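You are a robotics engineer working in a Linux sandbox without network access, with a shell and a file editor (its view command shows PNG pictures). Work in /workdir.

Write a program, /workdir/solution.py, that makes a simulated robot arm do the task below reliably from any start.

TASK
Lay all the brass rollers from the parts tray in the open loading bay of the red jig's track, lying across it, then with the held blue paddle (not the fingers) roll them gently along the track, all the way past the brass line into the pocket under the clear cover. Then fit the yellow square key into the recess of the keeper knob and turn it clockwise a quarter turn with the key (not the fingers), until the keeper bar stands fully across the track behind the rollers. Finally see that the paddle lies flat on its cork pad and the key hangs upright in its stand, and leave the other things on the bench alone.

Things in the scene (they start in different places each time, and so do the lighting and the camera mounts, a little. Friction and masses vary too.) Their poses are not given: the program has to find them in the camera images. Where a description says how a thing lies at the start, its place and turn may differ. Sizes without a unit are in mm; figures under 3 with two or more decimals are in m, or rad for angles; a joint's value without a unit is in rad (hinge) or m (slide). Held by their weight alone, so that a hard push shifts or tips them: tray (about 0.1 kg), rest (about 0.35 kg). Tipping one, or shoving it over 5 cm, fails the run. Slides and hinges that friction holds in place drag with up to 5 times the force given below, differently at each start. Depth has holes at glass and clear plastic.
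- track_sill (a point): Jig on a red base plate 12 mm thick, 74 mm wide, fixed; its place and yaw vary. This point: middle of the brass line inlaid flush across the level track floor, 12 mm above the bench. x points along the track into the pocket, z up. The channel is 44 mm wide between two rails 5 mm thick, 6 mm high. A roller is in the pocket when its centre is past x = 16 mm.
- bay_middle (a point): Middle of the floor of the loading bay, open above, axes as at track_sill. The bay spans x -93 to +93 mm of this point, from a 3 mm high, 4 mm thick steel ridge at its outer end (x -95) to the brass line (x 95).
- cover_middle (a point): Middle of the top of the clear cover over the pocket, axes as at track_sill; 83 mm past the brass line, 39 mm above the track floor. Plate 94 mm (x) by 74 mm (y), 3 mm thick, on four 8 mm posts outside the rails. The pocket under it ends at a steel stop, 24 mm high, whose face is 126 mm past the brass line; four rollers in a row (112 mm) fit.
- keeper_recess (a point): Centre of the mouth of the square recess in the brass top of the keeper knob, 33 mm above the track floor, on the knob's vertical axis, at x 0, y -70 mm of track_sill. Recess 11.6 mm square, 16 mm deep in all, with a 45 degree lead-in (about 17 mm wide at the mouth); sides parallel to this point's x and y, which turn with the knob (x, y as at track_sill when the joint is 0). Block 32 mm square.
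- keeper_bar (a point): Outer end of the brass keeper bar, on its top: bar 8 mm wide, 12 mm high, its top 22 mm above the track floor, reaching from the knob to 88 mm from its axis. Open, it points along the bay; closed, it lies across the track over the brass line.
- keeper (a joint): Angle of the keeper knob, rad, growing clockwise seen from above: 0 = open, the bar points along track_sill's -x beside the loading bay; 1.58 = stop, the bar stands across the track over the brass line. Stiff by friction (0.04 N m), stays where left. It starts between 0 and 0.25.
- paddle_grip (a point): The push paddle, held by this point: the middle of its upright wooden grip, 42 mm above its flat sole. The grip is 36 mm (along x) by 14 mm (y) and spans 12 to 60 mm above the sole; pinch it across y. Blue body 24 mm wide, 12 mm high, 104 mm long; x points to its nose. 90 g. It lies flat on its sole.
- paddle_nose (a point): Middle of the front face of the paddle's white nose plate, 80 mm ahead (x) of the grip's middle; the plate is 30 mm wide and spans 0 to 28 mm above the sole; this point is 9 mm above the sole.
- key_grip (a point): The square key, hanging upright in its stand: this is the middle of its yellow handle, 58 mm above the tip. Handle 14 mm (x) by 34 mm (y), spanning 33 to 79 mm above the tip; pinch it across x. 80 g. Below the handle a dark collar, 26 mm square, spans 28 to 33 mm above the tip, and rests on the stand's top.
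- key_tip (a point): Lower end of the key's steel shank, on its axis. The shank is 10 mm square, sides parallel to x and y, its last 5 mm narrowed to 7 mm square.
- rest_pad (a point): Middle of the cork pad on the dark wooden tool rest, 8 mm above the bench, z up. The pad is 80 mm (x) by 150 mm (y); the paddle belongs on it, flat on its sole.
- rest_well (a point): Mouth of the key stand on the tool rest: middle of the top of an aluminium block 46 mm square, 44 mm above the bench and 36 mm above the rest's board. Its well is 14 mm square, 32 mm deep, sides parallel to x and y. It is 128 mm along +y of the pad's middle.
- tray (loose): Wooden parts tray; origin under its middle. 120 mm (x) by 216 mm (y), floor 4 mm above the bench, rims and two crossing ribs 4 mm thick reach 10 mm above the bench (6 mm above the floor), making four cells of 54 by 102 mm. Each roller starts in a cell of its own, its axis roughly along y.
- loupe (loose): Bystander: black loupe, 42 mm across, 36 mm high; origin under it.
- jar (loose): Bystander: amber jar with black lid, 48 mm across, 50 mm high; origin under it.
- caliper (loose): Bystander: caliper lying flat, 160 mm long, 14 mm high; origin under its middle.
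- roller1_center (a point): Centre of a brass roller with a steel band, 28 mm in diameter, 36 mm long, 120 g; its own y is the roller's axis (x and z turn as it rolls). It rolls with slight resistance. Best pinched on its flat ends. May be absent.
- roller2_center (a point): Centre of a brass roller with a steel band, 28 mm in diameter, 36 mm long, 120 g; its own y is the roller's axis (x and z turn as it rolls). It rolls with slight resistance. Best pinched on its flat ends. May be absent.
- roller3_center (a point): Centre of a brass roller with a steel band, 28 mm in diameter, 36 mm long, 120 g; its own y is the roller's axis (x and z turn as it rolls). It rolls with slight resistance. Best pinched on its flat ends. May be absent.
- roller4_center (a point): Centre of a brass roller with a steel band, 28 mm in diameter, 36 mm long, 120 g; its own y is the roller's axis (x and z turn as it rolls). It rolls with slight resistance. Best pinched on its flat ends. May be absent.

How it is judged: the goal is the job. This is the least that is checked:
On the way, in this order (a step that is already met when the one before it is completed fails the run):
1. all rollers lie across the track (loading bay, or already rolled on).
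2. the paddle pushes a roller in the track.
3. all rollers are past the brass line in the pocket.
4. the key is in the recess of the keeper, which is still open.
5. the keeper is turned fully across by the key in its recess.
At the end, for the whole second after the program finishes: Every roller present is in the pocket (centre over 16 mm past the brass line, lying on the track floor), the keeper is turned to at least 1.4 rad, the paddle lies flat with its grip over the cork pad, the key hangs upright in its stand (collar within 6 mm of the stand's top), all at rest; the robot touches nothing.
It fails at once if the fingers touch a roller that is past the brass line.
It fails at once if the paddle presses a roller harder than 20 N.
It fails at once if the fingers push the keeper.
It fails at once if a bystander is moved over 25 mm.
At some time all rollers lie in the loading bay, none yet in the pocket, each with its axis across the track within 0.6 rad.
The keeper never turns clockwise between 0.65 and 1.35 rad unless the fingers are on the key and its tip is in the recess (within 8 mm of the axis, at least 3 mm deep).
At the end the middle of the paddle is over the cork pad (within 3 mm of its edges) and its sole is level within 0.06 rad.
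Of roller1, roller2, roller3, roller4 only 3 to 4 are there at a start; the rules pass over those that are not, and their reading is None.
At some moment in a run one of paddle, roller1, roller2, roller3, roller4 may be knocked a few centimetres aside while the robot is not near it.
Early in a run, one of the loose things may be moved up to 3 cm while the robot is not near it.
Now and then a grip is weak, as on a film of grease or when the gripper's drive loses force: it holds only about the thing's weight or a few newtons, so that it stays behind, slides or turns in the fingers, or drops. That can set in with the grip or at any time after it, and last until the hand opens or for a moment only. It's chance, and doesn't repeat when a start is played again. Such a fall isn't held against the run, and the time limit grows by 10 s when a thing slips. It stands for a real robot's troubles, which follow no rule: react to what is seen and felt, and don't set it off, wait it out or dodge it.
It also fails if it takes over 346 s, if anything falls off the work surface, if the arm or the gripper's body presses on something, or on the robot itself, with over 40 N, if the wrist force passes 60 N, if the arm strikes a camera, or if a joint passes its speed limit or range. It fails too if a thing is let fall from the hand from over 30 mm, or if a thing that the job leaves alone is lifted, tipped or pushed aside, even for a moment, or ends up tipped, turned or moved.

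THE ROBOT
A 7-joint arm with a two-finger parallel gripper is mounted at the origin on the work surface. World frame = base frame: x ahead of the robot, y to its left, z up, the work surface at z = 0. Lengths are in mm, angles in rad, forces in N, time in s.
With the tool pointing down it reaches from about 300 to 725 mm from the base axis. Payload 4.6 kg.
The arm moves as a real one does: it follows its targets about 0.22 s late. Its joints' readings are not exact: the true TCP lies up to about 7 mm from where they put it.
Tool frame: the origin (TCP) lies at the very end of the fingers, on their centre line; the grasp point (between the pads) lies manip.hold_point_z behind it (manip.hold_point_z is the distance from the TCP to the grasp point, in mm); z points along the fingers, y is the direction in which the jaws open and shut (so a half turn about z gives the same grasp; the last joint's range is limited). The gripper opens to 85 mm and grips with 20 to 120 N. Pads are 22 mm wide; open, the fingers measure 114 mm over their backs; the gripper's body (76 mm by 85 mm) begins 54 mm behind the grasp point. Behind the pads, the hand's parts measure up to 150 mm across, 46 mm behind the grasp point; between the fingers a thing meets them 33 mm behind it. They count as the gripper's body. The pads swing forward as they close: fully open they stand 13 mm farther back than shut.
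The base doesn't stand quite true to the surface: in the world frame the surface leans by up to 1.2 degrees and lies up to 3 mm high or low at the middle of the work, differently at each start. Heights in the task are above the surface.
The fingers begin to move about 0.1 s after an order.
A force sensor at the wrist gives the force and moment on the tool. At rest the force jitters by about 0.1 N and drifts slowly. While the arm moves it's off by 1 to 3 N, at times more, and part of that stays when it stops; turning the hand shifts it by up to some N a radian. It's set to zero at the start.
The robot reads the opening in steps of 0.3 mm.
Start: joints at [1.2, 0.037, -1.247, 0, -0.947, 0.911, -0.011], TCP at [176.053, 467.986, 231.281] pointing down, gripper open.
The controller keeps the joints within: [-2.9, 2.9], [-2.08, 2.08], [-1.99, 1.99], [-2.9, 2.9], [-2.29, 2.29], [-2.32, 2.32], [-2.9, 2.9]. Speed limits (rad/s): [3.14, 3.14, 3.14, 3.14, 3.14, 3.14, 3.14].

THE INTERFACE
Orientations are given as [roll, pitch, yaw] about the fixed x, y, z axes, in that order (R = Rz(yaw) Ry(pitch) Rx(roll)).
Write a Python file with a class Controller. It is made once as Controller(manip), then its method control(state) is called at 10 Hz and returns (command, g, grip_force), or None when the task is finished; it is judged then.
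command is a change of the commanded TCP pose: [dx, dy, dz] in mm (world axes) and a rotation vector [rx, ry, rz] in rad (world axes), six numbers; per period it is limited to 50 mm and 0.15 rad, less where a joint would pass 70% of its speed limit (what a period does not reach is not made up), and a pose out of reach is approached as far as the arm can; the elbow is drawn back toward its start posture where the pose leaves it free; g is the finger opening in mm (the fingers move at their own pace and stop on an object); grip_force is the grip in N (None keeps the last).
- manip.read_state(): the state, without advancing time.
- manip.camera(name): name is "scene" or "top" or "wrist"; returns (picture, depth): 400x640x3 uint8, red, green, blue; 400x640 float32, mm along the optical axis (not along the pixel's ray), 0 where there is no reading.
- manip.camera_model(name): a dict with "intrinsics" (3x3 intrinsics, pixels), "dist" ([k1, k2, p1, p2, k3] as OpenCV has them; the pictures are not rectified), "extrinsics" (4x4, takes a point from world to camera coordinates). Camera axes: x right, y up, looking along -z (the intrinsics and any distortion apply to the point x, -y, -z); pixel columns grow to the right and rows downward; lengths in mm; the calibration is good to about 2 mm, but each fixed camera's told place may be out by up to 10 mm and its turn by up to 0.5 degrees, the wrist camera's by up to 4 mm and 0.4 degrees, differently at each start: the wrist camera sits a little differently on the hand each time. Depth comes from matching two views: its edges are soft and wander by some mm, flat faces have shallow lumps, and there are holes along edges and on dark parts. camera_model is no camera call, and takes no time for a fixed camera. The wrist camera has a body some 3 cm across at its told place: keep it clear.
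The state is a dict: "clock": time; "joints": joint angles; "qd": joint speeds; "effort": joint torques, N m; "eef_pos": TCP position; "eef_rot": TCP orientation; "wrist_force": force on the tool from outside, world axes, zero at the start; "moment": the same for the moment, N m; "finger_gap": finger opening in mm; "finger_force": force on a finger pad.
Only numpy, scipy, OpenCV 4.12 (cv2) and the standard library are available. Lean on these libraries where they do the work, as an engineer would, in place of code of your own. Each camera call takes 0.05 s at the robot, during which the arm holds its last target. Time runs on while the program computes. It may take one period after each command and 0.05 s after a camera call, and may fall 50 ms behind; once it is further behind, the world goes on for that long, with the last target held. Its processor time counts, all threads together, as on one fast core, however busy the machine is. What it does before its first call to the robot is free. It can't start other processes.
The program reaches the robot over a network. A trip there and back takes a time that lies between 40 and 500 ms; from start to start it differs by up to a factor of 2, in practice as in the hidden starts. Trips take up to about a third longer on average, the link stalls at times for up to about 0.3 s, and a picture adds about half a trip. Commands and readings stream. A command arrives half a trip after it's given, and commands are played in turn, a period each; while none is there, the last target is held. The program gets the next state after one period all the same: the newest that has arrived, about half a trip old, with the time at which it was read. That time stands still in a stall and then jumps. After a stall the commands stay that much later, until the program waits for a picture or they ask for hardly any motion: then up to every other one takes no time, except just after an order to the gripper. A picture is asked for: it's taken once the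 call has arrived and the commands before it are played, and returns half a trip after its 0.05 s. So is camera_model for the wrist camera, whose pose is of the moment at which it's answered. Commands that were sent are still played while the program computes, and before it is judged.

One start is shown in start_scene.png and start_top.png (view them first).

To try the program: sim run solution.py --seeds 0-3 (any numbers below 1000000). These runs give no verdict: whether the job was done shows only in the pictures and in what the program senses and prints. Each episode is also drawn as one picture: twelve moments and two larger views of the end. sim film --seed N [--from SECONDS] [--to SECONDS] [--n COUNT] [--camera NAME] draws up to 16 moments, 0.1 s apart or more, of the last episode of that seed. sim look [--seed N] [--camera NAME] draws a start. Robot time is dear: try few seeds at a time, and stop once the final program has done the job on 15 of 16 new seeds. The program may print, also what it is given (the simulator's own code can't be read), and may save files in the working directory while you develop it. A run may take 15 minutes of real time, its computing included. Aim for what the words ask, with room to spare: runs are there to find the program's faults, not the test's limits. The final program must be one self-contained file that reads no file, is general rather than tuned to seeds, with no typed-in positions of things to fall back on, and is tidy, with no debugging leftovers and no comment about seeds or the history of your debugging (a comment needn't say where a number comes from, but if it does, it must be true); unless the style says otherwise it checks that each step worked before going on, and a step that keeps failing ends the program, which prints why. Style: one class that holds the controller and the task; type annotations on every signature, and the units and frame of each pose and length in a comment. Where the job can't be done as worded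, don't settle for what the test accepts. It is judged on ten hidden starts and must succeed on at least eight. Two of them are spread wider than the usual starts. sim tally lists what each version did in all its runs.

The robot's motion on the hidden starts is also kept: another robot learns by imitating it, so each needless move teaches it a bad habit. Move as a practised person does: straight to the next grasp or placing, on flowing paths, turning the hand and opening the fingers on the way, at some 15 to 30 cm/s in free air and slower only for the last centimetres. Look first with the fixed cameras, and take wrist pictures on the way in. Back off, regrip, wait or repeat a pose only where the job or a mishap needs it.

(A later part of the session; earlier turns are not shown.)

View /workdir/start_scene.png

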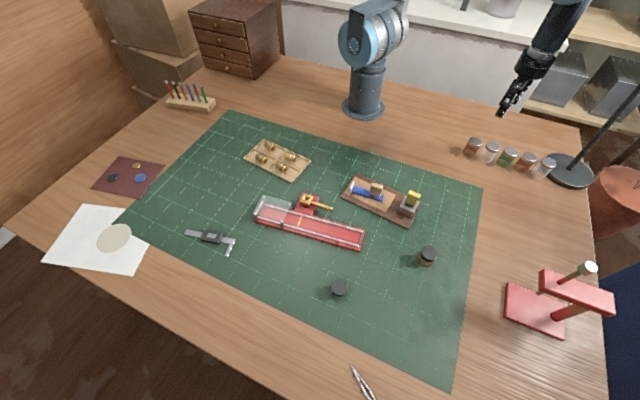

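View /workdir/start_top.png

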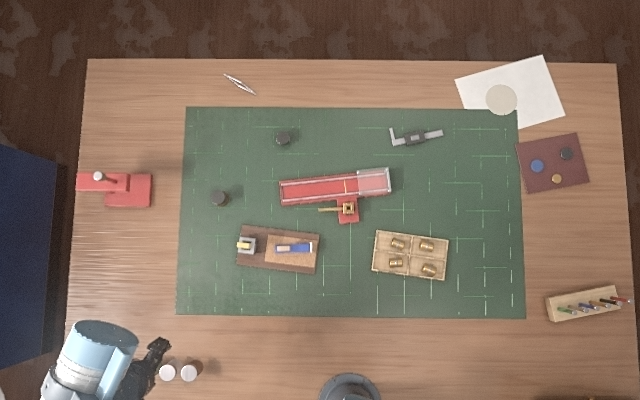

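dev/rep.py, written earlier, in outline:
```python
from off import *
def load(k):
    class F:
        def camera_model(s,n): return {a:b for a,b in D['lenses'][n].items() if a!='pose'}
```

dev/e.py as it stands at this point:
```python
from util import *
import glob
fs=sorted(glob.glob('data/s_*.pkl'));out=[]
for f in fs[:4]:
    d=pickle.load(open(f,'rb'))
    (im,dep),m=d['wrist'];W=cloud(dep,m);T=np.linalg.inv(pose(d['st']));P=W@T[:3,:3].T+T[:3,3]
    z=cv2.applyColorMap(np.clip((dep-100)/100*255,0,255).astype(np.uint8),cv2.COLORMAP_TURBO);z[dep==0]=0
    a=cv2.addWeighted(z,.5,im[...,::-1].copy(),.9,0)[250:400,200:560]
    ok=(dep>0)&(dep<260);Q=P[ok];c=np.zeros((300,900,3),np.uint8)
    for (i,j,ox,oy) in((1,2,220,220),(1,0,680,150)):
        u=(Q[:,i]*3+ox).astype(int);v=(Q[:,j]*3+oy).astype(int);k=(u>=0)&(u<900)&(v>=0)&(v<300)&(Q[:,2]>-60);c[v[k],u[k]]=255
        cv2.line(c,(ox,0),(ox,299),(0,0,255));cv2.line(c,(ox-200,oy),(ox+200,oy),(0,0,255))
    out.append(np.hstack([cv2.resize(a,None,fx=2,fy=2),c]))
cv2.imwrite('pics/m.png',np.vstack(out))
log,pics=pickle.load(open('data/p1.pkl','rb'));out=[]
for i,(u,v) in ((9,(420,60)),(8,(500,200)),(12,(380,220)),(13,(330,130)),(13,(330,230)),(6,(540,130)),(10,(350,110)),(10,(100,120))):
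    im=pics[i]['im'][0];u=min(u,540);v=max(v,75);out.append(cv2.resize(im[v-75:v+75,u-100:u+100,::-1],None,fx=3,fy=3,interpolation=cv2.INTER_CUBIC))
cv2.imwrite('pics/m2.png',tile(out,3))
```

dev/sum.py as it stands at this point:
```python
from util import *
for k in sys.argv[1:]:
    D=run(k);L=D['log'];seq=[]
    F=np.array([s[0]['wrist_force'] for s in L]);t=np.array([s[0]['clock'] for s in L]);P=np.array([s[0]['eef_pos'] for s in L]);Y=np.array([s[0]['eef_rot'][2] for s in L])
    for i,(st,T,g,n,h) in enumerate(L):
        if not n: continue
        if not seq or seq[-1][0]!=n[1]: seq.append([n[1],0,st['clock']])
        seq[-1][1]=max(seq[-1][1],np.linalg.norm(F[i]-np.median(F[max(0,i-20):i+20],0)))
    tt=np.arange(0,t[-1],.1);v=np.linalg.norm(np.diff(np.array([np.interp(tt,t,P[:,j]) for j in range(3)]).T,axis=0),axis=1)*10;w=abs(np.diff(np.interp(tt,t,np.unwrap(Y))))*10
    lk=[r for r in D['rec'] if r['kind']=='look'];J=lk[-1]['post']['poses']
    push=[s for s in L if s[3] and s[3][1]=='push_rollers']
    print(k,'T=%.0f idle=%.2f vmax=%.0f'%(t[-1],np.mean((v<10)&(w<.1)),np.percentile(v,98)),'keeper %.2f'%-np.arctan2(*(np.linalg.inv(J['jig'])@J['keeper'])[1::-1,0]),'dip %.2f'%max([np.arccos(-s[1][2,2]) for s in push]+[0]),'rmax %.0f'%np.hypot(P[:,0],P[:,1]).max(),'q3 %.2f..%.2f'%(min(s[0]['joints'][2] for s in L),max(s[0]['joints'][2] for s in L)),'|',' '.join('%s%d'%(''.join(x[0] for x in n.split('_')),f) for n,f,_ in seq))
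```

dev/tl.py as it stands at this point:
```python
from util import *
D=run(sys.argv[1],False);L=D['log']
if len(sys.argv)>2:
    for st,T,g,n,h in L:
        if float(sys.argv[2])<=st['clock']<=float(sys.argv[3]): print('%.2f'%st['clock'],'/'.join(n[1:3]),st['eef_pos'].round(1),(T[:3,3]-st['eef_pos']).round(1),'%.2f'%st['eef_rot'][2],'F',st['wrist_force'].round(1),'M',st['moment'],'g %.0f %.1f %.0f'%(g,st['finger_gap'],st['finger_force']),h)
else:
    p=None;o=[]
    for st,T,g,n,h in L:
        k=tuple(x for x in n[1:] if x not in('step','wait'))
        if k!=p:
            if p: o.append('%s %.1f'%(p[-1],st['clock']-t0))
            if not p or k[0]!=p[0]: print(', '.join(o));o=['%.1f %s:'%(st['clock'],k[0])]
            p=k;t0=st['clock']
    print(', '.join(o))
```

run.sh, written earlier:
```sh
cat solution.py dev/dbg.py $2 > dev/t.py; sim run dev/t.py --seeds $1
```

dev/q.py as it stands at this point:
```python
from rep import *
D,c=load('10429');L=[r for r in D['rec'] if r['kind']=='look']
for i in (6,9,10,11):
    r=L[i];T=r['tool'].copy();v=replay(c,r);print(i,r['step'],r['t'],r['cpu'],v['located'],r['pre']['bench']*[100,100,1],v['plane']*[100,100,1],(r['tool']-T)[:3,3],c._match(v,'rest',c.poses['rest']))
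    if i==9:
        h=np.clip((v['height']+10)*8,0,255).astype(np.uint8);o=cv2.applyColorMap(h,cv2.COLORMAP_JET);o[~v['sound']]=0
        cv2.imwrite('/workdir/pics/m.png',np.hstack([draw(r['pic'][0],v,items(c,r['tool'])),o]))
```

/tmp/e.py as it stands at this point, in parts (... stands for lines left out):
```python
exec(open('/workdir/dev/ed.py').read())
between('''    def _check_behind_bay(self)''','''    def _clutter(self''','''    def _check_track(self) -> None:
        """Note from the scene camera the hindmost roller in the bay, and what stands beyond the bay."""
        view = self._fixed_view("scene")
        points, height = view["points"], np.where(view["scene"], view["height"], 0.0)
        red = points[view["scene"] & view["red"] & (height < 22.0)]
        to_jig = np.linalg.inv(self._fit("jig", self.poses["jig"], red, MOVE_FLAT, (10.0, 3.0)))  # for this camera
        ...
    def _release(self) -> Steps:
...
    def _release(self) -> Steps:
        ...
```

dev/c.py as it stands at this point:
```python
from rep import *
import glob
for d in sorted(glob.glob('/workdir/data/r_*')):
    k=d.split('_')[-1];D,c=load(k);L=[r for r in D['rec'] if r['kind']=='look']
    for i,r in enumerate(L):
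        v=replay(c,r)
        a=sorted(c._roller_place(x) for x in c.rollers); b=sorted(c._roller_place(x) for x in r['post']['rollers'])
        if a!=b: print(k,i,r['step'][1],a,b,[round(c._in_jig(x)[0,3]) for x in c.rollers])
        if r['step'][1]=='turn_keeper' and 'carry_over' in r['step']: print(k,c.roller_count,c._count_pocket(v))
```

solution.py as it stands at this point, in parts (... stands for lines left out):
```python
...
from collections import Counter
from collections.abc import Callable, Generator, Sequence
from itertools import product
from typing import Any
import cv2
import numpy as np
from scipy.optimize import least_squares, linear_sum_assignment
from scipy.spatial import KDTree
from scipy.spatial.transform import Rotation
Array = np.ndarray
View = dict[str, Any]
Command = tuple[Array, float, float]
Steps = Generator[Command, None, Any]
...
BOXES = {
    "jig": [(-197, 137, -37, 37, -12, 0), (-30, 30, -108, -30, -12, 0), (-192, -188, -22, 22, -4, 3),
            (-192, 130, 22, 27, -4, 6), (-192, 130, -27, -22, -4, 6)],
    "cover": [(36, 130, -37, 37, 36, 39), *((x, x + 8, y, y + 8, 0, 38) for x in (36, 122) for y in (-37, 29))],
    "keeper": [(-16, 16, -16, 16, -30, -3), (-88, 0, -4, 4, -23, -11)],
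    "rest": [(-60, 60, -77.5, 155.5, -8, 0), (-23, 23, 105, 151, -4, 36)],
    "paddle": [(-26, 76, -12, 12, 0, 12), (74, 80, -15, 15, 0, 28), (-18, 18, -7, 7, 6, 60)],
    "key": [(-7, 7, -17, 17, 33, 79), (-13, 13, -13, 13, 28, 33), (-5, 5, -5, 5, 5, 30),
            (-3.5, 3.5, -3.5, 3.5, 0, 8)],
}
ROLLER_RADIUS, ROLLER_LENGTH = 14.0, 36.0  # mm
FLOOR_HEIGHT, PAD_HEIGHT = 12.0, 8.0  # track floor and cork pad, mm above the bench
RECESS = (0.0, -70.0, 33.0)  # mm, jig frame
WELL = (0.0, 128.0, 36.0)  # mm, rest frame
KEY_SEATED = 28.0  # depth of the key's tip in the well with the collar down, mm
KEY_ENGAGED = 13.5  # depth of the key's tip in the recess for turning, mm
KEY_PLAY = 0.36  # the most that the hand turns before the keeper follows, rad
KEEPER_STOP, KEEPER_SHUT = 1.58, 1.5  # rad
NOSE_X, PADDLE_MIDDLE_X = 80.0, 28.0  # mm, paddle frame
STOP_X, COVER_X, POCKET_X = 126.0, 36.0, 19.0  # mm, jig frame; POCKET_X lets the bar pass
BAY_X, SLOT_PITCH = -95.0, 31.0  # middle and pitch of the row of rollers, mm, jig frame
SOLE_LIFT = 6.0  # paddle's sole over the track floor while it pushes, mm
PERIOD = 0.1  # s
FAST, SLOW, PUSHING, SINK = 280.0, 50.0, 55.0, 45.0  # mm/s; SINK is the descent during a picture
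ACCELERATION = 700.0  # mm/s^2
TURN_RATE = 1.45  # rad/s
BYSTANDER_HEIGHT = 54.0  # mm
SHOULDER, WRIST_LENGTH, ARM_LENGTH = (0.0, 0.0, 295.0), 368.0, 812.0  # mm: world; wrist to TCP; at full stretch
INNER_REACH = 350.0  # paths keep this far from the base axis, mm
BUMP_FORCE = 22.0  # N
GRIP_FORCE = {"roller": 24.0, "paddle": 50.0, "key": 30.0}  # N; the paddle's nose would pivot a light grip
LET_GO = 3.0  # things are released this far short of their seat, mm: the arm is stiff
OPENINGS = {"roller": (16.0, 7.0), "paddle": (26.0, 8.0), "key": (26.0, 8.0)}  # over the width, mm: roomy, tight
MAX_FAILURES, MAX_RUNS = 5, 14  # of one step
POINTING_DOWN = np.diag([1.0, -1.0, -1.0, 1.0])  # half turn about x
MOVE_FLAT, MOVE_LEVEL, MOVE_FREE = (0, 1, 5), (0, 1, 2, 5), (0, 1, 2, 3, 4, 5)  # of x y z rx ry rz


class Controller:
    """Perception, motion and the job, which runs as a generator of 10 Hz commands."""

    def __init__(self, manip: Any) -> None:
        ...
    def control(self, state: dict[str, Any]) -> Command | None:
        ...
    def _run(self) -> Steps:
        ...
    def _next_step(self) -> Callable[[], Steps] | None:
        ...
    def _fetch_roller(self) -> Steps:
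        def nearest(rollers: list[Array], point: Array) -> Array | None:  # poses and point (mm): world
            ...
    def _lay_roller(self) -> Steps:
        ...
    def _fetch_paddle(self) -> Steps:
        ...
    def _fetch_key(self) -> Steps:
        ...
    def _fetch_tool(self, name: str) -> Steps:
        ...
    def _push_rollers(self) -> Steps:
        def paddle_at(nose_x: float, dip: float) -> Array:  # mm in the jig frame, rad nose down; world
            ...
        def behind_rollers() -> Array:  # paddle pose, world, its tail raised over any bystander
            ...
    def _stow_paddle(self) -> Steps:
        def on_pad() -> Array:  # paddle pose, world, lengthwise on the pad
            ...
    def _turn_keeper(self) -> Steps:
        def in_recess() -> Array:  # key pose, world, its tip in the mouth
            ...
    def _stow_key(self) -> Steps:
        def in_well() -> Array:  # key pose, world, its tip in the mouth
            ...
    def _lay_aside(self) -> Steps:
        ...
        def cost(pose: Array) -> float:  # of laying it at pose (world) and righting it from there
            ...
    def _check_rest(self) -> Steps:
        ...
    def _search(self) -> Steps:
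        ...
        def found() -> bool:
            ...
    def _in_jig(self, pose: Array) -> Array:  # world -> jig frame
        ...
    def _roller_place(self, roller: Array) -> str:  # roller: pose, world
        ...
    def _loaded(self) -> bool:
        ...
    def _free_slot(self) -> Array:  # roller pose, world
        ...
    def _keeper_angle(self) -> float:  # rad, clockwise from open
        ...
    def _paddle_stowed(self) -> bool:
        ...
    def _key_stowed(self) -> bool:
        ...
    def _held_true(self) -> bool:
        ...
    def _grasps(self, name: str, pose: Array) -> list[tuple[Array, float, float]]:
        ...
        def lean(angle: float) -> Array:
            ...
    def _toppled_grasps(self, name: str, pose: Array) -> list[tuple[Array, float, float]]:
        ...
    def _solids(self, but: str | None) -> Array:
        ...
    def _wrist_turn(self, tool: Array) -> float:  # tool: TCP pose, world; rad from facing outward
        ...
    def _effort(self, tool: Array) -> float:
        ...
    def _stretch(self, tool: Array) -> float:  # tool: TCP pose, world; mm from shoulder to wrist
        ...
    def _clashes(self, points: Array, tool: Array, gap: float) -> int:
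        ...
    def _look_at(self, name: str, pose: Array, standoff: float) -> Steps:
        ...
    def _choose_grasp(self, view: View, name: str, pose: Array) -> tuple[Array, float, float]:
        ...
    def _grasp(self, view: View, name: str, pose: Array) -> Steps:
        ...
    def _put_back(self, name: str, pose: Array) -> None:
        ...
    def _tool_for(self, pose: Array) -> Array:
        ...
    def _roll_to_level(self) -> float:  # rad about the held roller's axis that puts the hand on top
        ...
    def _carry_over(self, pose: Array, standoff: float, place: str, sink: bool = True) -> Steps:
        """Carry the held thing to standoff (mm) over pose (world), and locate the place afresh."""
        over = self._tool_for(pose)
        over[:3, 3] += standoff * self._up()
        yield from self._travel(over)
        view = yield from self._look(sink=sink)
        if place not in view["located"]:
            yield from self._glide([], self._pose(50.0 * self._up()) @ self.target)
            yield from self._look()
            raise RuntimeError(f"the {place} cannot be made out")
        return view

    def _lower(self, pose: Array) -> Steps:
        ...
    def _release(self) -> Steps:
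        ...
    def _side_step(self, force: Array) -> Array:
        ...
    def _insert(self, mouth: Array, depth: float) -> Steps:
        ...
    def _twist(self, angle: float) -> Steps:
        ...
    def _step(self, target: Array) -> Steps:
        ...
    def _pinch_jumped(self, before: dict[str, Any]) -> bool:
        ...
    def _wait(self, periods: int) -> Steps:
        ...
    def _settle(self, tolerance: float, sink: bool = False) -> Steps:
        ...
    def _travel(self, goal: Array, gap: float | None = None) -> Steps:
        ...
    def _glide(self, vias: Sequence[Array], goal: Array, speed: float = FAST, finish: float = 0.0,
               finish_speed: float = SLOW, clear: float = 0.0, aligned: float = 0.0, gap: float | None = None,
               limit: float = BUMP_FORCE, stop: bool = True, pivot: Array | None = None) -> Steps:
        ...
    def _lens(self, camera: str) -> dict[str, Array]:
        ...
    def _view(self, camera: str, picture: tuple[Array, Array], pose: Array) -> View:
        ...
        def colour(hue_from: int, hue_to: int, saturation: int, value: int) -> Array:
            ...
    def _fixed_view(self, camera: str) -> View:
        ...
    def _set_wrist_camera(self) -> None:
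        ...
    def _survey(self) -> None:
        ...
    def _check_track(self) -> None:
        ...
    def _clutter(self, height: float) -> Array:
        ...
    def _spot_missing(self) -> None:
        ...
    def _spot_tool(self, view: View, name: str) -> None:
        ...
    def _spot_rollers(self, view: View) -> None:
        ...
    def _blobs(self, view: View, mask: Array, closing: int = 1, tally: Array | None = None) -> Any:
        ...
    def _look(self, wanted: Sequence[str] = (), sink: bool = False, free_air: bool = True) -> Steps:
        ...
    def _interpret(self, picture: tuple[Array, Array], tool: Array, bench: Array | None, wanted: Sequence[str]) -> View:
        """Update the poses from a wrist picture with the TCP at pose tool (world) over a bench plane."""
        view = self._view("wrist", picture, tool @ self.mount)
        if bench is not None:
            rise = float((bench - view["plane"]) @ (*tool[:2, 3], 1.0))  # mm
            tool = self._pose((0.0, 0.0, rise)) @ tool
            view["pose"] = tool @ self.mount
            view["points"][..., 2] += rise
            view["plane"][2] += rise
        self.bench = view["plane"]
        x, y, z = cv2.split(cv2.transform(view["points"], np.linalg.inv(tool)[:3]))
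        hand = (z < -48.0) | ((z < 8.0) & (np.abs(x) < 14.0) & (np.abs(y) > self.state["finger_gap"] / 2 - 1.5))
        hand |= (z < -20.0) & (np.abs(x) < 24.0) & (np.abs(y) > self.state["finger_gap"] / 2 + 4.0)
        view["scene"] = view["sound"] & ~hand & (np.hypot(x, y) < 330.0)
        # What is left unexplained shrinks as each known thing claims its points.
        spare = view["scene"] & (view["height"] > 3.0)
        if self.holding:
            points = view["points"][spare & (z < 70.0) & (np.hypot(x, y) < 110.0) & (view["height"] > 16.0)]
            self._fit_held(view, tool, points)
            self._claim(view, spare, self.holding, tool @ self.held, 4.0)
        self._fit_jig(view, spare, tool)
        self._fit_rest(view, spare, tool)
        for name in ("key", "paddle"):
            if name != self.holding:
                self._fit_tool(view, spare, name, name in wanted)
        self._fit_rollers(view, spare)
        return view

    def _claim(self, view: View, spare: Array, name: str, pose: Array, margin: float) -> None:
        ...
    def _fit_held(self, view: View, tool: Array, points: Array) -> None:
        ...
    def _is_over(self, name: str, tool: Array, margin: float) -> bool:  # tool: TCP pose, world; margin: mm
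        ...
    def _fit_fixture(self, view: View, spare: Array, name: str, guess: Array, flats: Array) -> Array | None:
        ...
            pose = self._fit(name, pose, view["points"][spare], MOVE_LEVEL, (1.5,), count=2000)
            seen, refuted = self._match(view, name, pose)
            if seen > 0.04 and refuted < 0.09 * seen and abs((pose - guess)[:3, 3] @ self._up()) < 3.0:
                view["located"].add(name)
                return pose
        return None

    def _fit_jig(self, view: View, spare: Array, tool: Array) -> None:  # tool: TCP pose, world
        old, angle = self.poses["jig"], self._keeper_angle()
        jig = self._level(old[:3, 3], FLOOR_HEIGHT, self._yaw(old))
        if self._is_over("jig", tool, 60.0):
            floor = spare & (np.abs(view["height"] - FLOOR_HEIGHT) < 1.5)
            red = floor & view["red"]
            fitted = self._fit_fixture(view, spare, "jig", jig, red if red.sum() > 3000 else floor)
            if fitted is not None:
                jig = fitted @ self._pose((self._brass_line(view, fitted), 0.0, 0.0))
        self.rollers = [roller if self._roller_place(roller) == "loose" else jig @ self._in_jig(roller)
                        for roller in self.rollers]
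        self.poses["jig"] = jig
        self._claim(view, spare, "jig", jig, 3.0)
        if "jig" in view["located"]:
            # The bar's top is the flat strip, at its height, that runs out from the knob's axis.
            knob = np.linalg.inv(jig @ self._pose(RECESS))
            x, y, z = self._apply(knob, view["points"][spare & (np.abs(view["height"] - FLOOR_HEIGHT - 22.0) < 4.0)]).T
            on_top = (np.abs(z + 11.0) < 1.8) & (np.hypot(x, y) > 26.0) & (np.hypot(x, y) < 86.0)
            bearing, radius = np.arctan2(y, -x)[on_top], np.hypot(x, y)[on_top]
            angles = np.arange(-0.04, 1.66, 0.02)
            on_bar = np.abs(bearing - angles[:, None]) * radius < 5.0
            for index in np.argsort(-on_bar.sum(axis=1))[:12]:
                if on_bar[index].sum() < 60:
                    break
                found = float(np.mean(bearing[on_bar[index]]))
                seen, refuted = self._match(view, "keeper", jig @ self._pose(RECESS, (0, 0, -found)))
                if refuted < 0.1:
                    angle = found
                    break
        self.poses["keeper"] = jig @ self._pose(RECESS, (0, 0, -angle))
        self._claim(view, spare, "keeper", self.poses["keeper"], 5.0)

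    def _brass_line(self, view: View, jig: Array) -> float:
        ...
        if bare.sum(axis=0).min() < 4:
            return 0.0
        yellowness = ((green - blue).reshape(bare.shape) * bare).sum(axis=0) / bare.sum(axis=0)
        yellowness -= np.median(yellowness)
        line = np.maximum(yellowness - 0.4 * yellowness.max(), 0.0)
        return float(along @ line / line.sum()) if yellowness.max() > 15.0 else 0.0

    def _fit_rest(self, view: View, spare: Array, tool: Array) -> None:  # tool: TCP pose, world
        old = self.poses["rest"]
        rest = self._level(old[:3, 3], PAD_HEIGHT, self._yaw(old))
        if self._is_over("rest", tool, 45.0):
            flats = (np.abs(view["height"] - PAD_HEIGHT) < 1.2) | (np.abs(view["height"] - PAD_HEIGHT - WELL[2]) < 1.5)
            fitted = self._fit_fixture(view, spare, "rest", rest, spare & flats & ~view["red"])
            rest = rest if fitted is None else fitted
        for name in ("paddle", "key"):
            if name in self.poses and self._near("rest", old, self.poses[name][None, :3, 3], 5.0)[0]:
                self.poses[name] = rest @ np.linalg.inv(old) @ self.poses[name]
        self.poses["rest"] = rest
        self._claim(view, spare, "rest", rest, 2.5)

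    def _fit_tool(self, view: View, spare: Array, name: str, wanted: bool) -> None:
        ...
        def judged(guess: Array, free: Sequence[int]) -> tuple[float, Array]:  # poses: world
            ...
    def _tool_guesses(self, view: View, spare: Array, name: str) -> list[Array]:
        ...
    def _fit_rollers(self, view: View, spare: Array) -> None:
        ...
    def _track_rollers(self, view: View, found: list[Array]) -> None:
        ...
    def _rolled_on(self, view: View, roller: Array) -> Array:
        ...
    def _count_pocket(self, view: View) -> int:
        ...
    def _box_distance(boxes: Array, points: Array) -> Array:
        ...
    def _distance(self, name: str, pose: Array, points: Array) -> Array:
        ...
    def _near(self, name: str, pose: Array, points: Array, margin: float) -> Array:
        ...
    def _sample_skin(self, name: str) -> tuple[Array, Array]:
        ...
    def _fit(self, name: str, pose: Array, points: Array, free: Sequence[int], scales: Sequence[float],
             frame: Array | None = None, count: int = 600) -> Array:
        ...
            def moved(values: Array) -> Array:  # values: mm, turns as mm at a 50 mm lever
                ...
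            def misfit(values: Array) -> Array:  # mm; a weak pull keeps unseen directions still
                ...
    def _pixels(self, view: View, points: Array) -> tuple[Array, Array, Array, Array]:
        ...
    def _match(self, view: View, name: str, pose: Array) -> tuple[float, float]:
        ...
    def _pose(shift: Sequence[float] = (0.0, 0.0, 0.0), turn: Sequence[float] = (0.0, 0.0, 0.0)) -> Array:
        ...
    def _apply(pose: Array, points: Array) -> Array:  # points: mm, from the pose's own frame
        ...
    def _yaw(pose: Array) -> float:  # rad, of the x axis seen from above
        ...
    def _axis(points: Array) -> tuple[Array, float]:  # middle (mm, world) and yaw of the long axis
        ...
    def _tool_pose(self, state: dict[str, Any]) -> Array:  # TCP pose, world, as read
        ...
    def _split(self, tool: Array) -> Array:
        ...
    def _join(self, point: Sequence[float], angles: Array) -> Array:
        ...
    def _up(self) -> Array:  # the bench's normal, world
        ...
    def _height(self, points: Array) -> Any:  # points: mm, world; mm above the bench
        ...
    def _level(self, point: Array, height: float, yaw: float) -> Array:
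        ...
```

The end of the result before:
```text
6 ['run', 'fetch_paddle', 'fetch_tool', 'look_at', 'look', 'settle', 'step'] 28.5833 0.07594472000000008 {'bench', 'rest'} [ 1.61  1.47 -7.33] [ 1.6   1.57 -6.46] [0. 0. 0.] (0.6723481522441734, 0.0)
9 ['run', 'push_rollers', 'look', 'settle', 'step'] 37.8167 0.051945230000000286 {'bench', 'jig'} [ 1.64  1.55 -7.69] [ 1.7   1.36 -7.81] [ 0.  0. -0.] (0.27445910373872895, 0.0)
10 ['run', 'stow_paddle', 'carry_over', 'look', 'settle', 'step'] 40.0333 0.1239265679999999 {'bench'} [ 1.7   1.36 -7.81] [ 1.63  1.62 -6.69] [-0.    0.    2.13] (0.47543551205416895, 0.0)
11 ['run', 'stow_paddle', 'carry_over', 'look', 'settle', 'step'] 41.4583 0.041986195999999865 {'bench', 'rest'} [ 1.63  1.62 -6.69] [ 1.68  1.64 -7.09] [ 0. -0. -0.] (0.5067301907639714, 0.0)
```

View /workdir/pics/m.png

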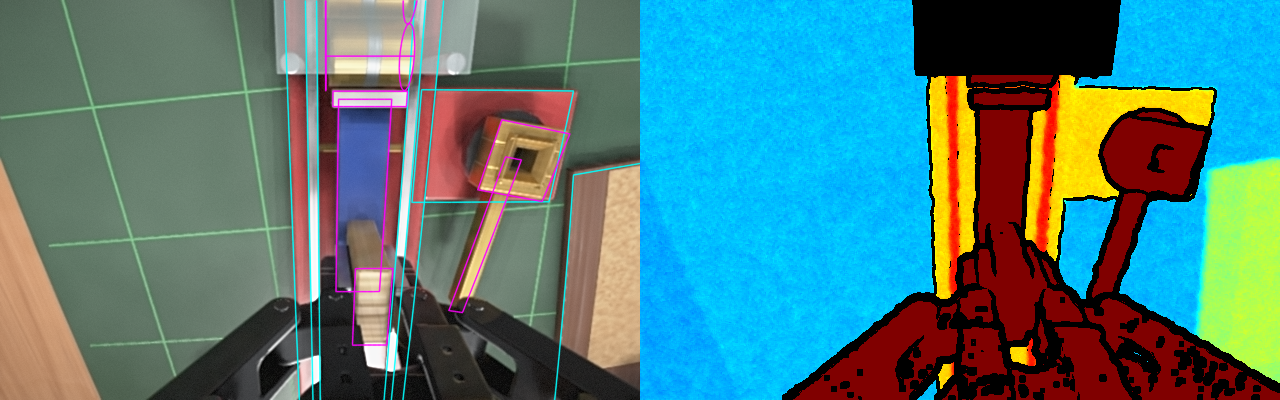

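```bash
cd /workdir/dev && cat > q.py <<'EOF'
from rep import *
D,c=load('10429');L=[r for r in D['rec'] if r['kind']=='look']
f0=c._fit_fixture
def ff(view,spare,name,guess,flats):
    for x, y in ((0, 0), (25, 0), (-25, 0), (0, 25), (0, -25)):
        p=guess @ c._pose((x, y, 0.0));o=[]
        for s in (14,7,3):
            p = c._fit(name, p, view["points"][flats], solution.MOVE_FLAT, (s,));o.append((np.linalg.inv(guess)@p)[:2,3].round())
        p = c._fit(name, p, view["points"][spare], solution.MOVE_LEVEL, (1.5,), count=2000)
        print(name,x,y,o,(np.linalg.inv(guess)@p)[:3,3],c._yaw(p)-c._yaw(guess),c._match(view,name,p))
    o=view['rgb'][...,::-1].copy();o[flats]=(255,0,255);cv2.imwrite('/workdir/pics/m.png',o)
    return f0(view,spare,name,guess,flats)
c._fit_fixture=ff
replay(c,L[10])
EOF
python3 q.py
```

View /workdir/pics/m.png

```text
rest 0 0 [array([  0., -26.]), array([  2., -24.]), array([  2., -25.])] [ -0.02 -20.86  -0.56] -0.00032537769578919185 (0.45809306744937217, 0.0892415947598409)
rest 25 0 [array([  3., -25.]), array([  3., -24.]), array([  2., -24.])] [ -0.02 -21.05  -0.56] -0.0003037269542240234 (0.45456889861909267, 0.09012065147361124)
rest -25 0 [array([  0., -25.]), array([  1., -24.]), array([  1., -26.])] [ -0.25 -22.89  -0.55] 0.001701651538769805 (0.4615353440226105, 0.10891796384115243)
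rest 0 25 [array([  3., -20.]), array([  3., -25.]), array([  2., -25.])] [ -0.16 -23.45  -0.56] -0.0025558664502256245 (0.46360366298556754, 0.10879530612518007)
rest 0 -25 [array([  2., -25.]), array([  2., -25.]), array([  2., -25.])] [ -0.04 -23.74  -0.56] 0.0001192736181502424 (0.46429690727881556, 0.10875076871839058)
```

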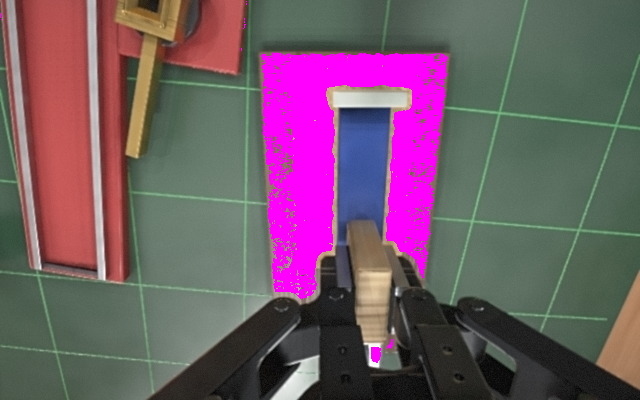

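```bash
cd /workdir && cp solution.py dev/v22.py && cat > /tmp/e.py <<'EOF'
exec(open('/workdir/dev/ed.py').read())
rep('''        for x, y in ((0, 0), (25, 0), (-25, 0), (0, 25), (0, -25)):
            pose = self._fit(name, guess @ self._pose((x, y, 0.0)), view["points"][flats], MOVE_FLAT, (14.0, 7.0, 3.0))
''','''        broad = cv2.morphologyEx(flats.astype(np.uint8), cv2.MORPH_OPEN, np.ones((5, 5), np.uint8))
        tops = view["points"][broad > 0]  # without the slivers that other things' edges leave at this height
        coarse = (14.0, 7.0, 3.0)  # mm
        for x, y, scales in ((0, 0, coarse), (0, 0, (3.0,)), *((*shift, coarse) for shift in RETRY_SHIFTS)):
            pose = self._fit(name, guess @ self._pose((x, y, 0.0)), tops, MOVE_FLAT, scales)
''')
rep('''POINTING_DOWN = np''','''RETRY_SHIFTS = ((25.0, 0.0), (-25.0, 0.0), (0.0, 25.0), (0.0, -25.0))  # of a fixture's guess, mm, its own frame
POINTING_DOWN = np''')
rep('''        view = yield from self._look(sink=sink)
        if place not in view["located"]:
            yield from self._glide([], self._pose(50.0 * self._up()) @ self.target)
            yield from self._look()
            raise RuntimeError(f"the {place} cannot be made out")
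''','''        view = yield from self._look(wanted=(place,), sink=sink)
        if place not in view["located"]:  # more of it shows from higher up
            yield from self._glide([], self._pose(60.0 * self._up()) @ self.target)
            view = yield from self._look(wanted=(place,))
        if place not in view["located"]:
            raise RuntimeError(f"the {place} cannot be made out")
''')
rep('''        self._fit_jig(view, spare, tool)
        self._fit_rest(view, spare, tool)
''','''        self._fit_jig(view, spare, "jig" in wanted or self._is_over("jig", tool, 60.0))
        self._fit_rest(view, spare, "rest" in wanted or self._is_over("rest", tool, 45.0))
''')
rep('''    def _fit_jig(self, view: View, spare: Array, tool: Array) -> None:  # tool: TCP pose, world''','''    def _fit_jig(self, view: View, spare: Array, in_sight: bool) -> None:''')
rep('''    def _fit_rest(self, view: View, spare: Array, tool: Array) -> None:  # tool: TCP pose, world''','''    def _fit_rest(self, view: View, spare: Array, in_sight: bool) -> None:''')
rep('''        if self._is_over("jig", tool, 60.0):''','''        if in_sight:''')
rep('''        if self._is_over("rest", tool, 45.0):''','''        if in_sight:''')
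done()
EOF
python3 /tmp/e.py; cd dev; cat > cmp.py <<'EOF'
from rep import *
import glob,v22
n=0
for d in sorted(glob.glob('/workdir/data/r_*')):
    k=d.split('_')[-1];D,c=load(k);L=[r for r in D['rec'] if r['kind']=='look'];b=v22.Controller(c.manip)
    for i,r in enumerate(L):
        T=r['tool'].copy();v=replay(c,r);r['tool']=T;w=replay(b,r);n+=1
        for m in('jig','rest'):
            dd=(np.linalg.inv(b.poses[m])@c.poses[m])[:3,3]
            if np.linalg.norm(dd)>.8 or (m in v['located'])!=(m in w['located']): print(k,i,r['step'][1],m,dd,m in w['located'],m in v['located'],np.round(b._match(w,m,b.poses[m]),3),np.round(c._match(v,m,c.poses[m]),3))
print(n)
EOF
python3 cmp.py
```

```text
10429 10 stow_paddle rest [-0.32 -0.37 -0.54] False True [0.47 0.  ] [0.48 0.  ]
3861 21 fetch_key rest [ 0.36 -0.84  0.  ] True True [0.69 0.01] [0.69 0.  ]
4639 10 push_rollers jig [ 3.16 -0.02 -0.01] True True [0.24 0.01] [0.24 0.01]
369
```

```bash
cd /workdir && awk 'length>120{print FNR": "length}' solution.py; sh run.sh 122-122 dev/lazy.py; k=$(ls -t data | head -1 | cut -d_ -f2); python3 dev/sum.py $k; python3 dev/tl.py $k; python3 dev/rep.py $k:2,3,4,5,6,7,8,9,10 -o; sim tally | tail -2
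```

View /workdir/pics/m.png

```text
seed 122: ran (71.56 s, 0.97 s of it while the program computed)
  peaks (forces smoothed over 0.04 s; joint_speed as a share of its limit): {'wrist_N': 13.65, 'joint_speed': 0.41}
  printed:
    log 8313
    Done: rollers in the pocket, keeper shut, paddle and key put away
seed 122 drawn, picture: /workdir/pics/film_77_122.png
1 run
8313 T=70 idle=0.21 vmax=273 keeper 1.58 dip 0.02 rmax 721 q3 -1.77..-0.69 | fr1 lr14 fr1 lr12 fr1 lr13 fp1 pr13 sp1 pr1 sp2 fk2 tk7 sk9 cr1

0.0 fetch_roller:, glide 2.9, settle 0.5, glide 1.2, settle 0.3, grasp 0.5
5.3 lay_roller:, glide 1.6, settle 0.5, glide 1.3, settle 0.4, release 0.2
9.3 fetch_roller:, glide 1.6, settle 0.5, glide 1.0, settle 0.3, grasp 0.5
13.2 lay_roller:, glide 1.6, settle 0.6, glide 1.0, settle 0.4, release 0.2
17.1 fetch_roller:, glide 1.6, settle 0.5, glide 0.9, settle 0.3, grasp 0.5
20.8 lay_roller:, glide 1.6, settle 0.6, glide 1.1, settle 0.4, release 0.2
24.7 fetch_paddle:, glide 2.1, settle 0.5, glide 1.2, settle 0.3, grasp 0.6
29.4 push_rollers:, glide 2.6, settle 0.5, glide 5.0, settle 0.4
37.9 stow_paddle:, glide 2.4, settle 0.5, glide 1.0
41.9 push_rollers:, glide 2.5, settle 0.4, glide 3.1, settle 0.4
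48.4 stow_paddle:, glide 2.4, settle 0.3, glide 1.0, settle 0.5, release 0.2
52.7 fetch_key:, glide 1.0, settle 0.5, glide 1.1, settle 0.3, grasp 0.5
56.1 turn_keeper:, glide 1.5, settle 0.6, glide 1.0, insert 1.2, twist 2.3, settle 0.4, twist 0.6
63.7 stow_key:, glide 1.2, settle 0.5, glide 1.0, insert 1.7, release 0.2
68.4 check_rest:, glide 0.9
8313 2 11.8 fetch_roller cpu 0.04 knob [594.9    7.25  50.07] [  0. -70.] 0.028 llb {}   
8313 3 15.8 lay_roller cpu 0.06 knob [594.53   7.57  48.86] [  0. -70.] 0.033 bl {} held [-0.7  -0.    0.33] 
8313 4 19.5 fetch_roller cpu 0.02 knob [594.56   7.4   49.98] [  0. -70.] 0.033 lbb {}   
8313 5 23.5 lay_roller cpu 0.07 knob [594.48   6.74  48.78] [  0. -70.] 0.032 bb {} held [-0.52  0.   -0.05] 
8313 6 27.7 fetch_paddle cpu 0.04 knob [594.51   7.    49.68] [  0. -70.] 0.032 bbb {}   
8313 7 32.9 push_rollers cpu 0.07 knob [595.13   8.1   48.67] [ -0. -70.] 0.032 bbb {} held [-0.51 -0.    0.27] 0.003
8313 8 38.3 push_rollers cpu 0.05 knob [594.55   7.89  48.79] [ -0. -70.] 0.035 ppp {} held [ 0.4  -0.    0.08] 0.001
8313 9 41.3 stow_paddle cpu 0.05 knob [594.6    8.1   49.74] [  0. -70.] 0.035 ppp {} held [-0.45 -0.   -0.13] 0.002
8313 10 45.2 push_rollers cpu 0.08 knob [594.66   6.62  48.72] [  0. -70.] 0.028 bpp {} held [ 0.14 -0.    0.09] 0.001
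version 24, dev/t.py: 1 runs, on seeds 122; peak wrist force 14 N, highest fall 1 mm, largest shift of a thing to be left alone 0 mm
The program as it stands hasn't run.
```

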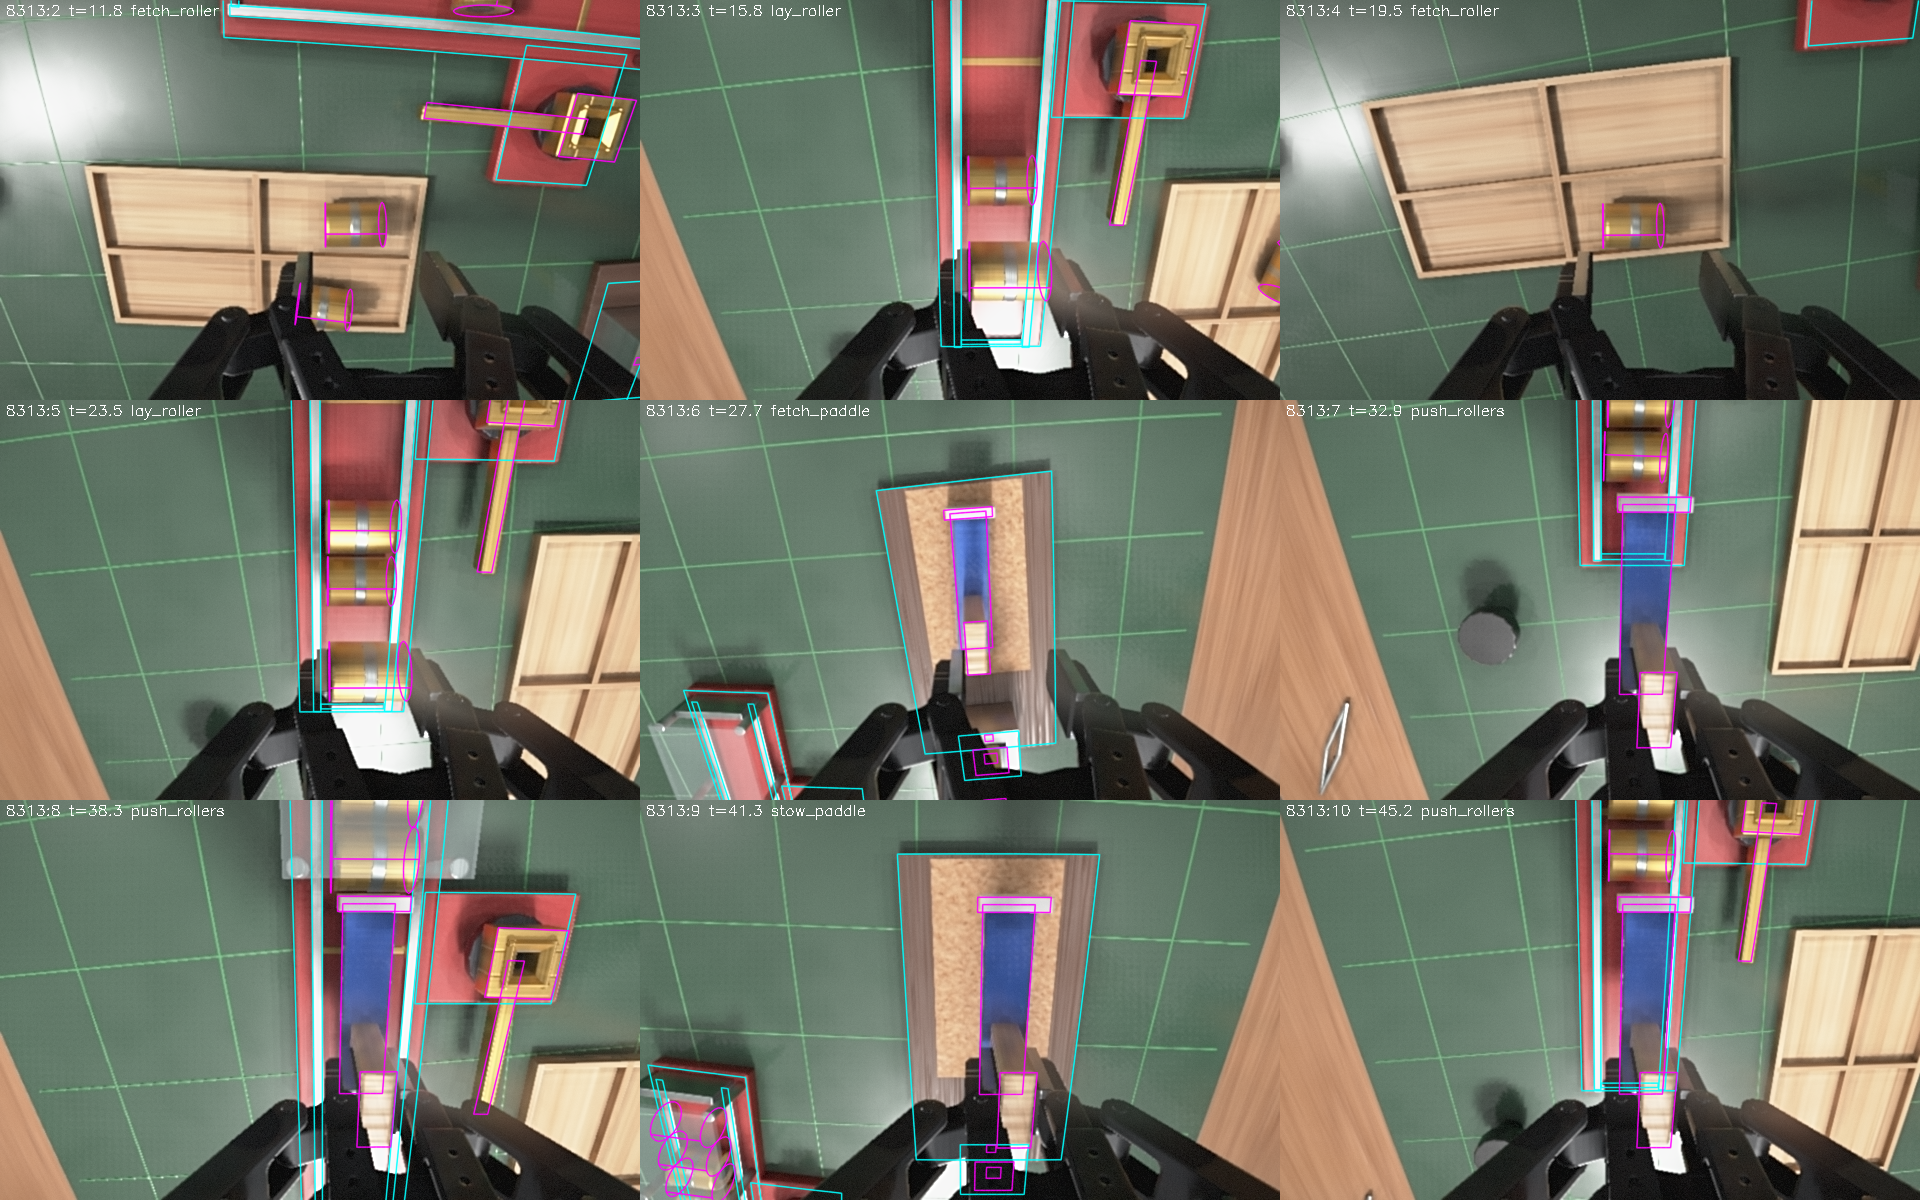

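```bash
cd /workdir && (cat dev/lazy.py; echo "BAY_X=-124.0") > dev/far.py; sh run.sh 123-123 dev/far.py; k=$(ls -t data | head -1 | cut -d_ -f2); python3 dev/sum.py $k; python3 dev/tl.py $k | tail -8; python3 dev/rep.py $k:7,8,9,10 -o; sim tally | tail -2
```

View /workdir/pics/m.png

```text
seed 123: ran (70.02 s, 0.87 s of it while the program computed)
  peaks (forces smoothed over 0.04 s; joint_speed as a share of its limit): {'wrist_N': 13.26, 'joint_speed': 0.58}
  printed:
    log 6144
    35.8 s, fetch roller: the roller is not where it was
    Done: rollers in the pocket, keeper shut, paddle and key put away
seed 123 drawn, picture: /workdir/pics/film_78_123.png
1 run
6144 T=68 idle=0.20 vmax=278 keeper 1.61 dip 0.37 rmax 750 q3 -1.73..-0.72 | fr1 lr19 fr2 lr13 fr2 lr12 fr2 lr14 fr2 fp2 pr13 sp2 fk1 tk8 sk5 cr1
34.0 fetch_roller:, glide 1.1, settle 0.5
35.6 fetch_paddle:, glide 1.6, settle 0.5, glide 1.2, settle 0.3, grasp 0.5
39.7 push_rollers:, glide 1.9, settle 0.5, glide 4.9, settle 0.3
47.3 stow_paddle:, glide 2.0, settle 0.3, glide 1.0, settle 0.4, release 0.2
51.1 fetch_key:, glide 1.1, settle 0.4, glide 1.0, settle 0.3, grasp 0.5
54.5 turn_keeper:, glide 1.6, settle 0.5, glide 0.9, insert 1.5, twist 2.2, settle 0.3, twist 0.5
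62.0 stow_key:, glide 1.5, settle 0.5, glide 0.9, insert 1.7, release 0.2
66.8 check_rest:, glide 0.9
6144 7 32.8 lay_roller cpu 0.07 knob [616.03  23.33  51.51] [  0. -70.] 0.169 blb {} held [-0.33 -0.    1.05] 
6144 8 35.8 fetch_roller cpu 0.08 knob [616.92  24.29  51.  ] [ -0. -70.] 0.174 bbbb {}   
6144 9 38.0 fetch_paddle cpu 0.08 knob [616.89  24.33  54.37] [  0. -70.] 0.174 bbbb {}   
6144 10 42.3 push_rollers cpu 0.06 knob [617.79  23.11  51.61] [  0. -70.] 0.174 bbbb {} held [0.29 0.   1.12] -0.003
version 25, dev/t.py: 1 runs, on seeds 123; peak wrist force 13 N, highest fall 1 mm, largest shift of a thing to be left alone 0 mm
The program as it stands hasn't run.
```

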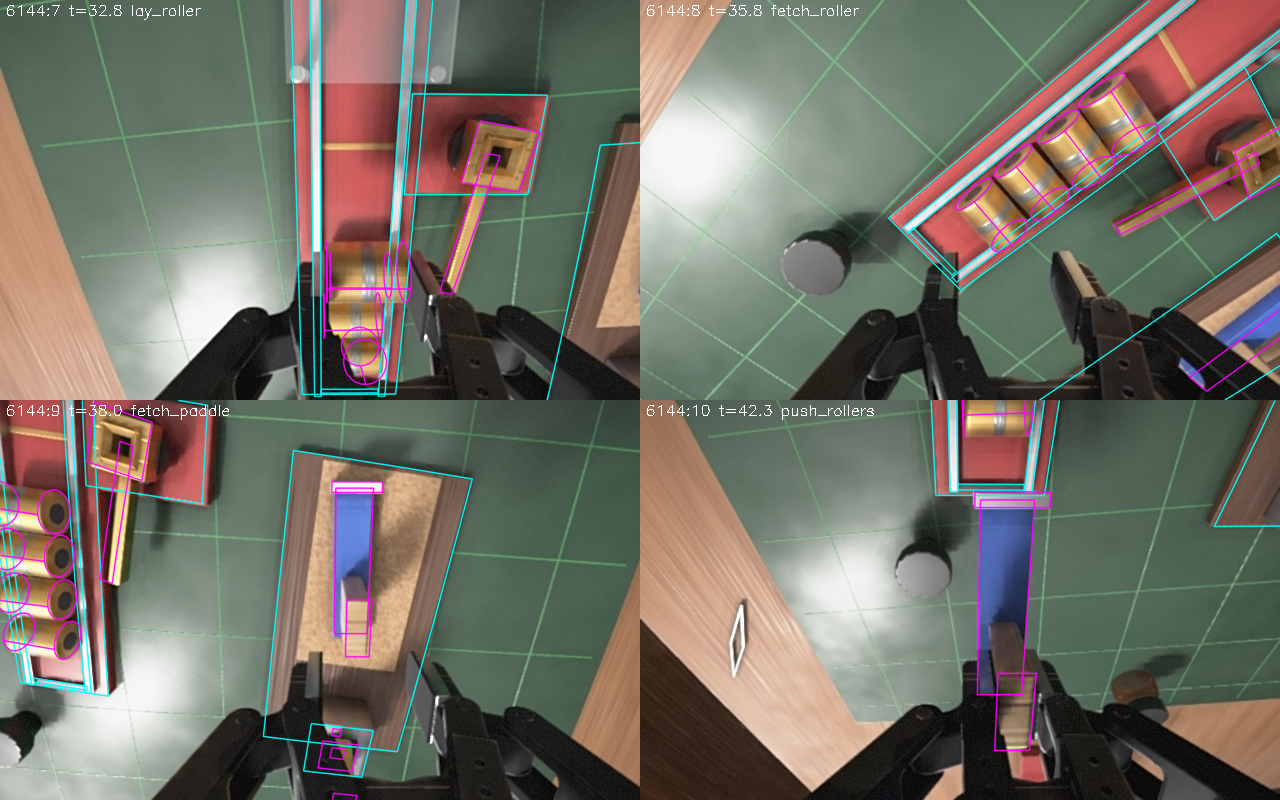

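```bash
cd /workdir && (cat dev/lazy.py; echo "BAY_X=-136.0") > dev/far.py; sh run.sh 113-113 dev/far.py; k=$(ls -t data | head -1 | cut -d_ -f2); python3 dev/sum.py $k; python3 dev/tl.py $k | tail -8; python3 dev/rep.py $k:5,6,7,8 -o; sim tally | tail -2
```

View /workdir/pics/m.png

```text
seed 113: ran (65.14 s, 0.79 s of it while the program computed)
  peaks (forces smoothed over 0.04 s; joint_speed as a share of its limit): {'wrist_N': 14.31, 'joint_speed': 0.58}
  printed:
    log 8948
    Done: rollers in the pocket, keeper shut, paddle and key put away
seed 113 drawn, picture: /workdir/pics/film_79_113.png
1 run
8948 T=63 idle=0.24 vmax=275 keeper 1.62 dip 0.01 rmax 698 q3 -1.74..-0.79 | fr1 lr13 fr2 lr12 fr2 lr11 fp2 pr14 sp2 fk1 tk8 sk7 cr1
23.8 lay_roller:, glide 2.3, settle 0.5, glide 1.0, settle 0.4, release 0.2
28.2 fetch_paddle:, glide 1.4, settle 0.6, glide 1.3, settle 0.5, grasp 0.6
32.6 push_rollers:, glide 1.7, settle 0.5, glide 5.8, settle 0.3
41.0 stow_paddle:, glide 2.0, settle 0.4, glide 1.0, settle 0.4, release 0.1
45.0 fetch_key:, glide 1.2, settle 0.6, glide 1.2, settle 0.3, grasp 0.6
48.9 turn_keeper:, glide 1.6, settle 0.6, glide 1.1, insert 1.4, twist 2.2, settle 0.5, twist 0.6
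57.0 stow_key:, glide 1.5, settle 0.5, glide 1.0, insert 1.7, release 0.2
61.9 check_rest:, glide 0.9
8948 5 27.0 lay_roller cpu 0.06 knob [573.6   21.66  50.57] [ -0. -70.] 0.095 bb {} held [0.02 0.   1.01] 
8948 6 30.7 fetch_paddle cpu 0.07 knob [573.54  21.64  51.92] [ -0. -70.] 0.095 bbb {}   
8948 7 35.3 push_rollers cpu 0.06 knob [573.74  24.07  50.62] [ -0. -70.] 0.095 bbb {} held [-0.15  0.    0.17] 0.003
8948 8 41.3 push_rollers cpu 0.08 knob [572.57  23.52  50.72] [  0. -70.] 0.121 ppp {} held [0.93 0.   0.22] -0.003
version 26, dev/t.py: 1 runs, on seeds 113; peak wrist force 14 N, highest fall 1 mm, largest shift of a thing to be left alone 0 mm
The program as it stands hasn't run.
```

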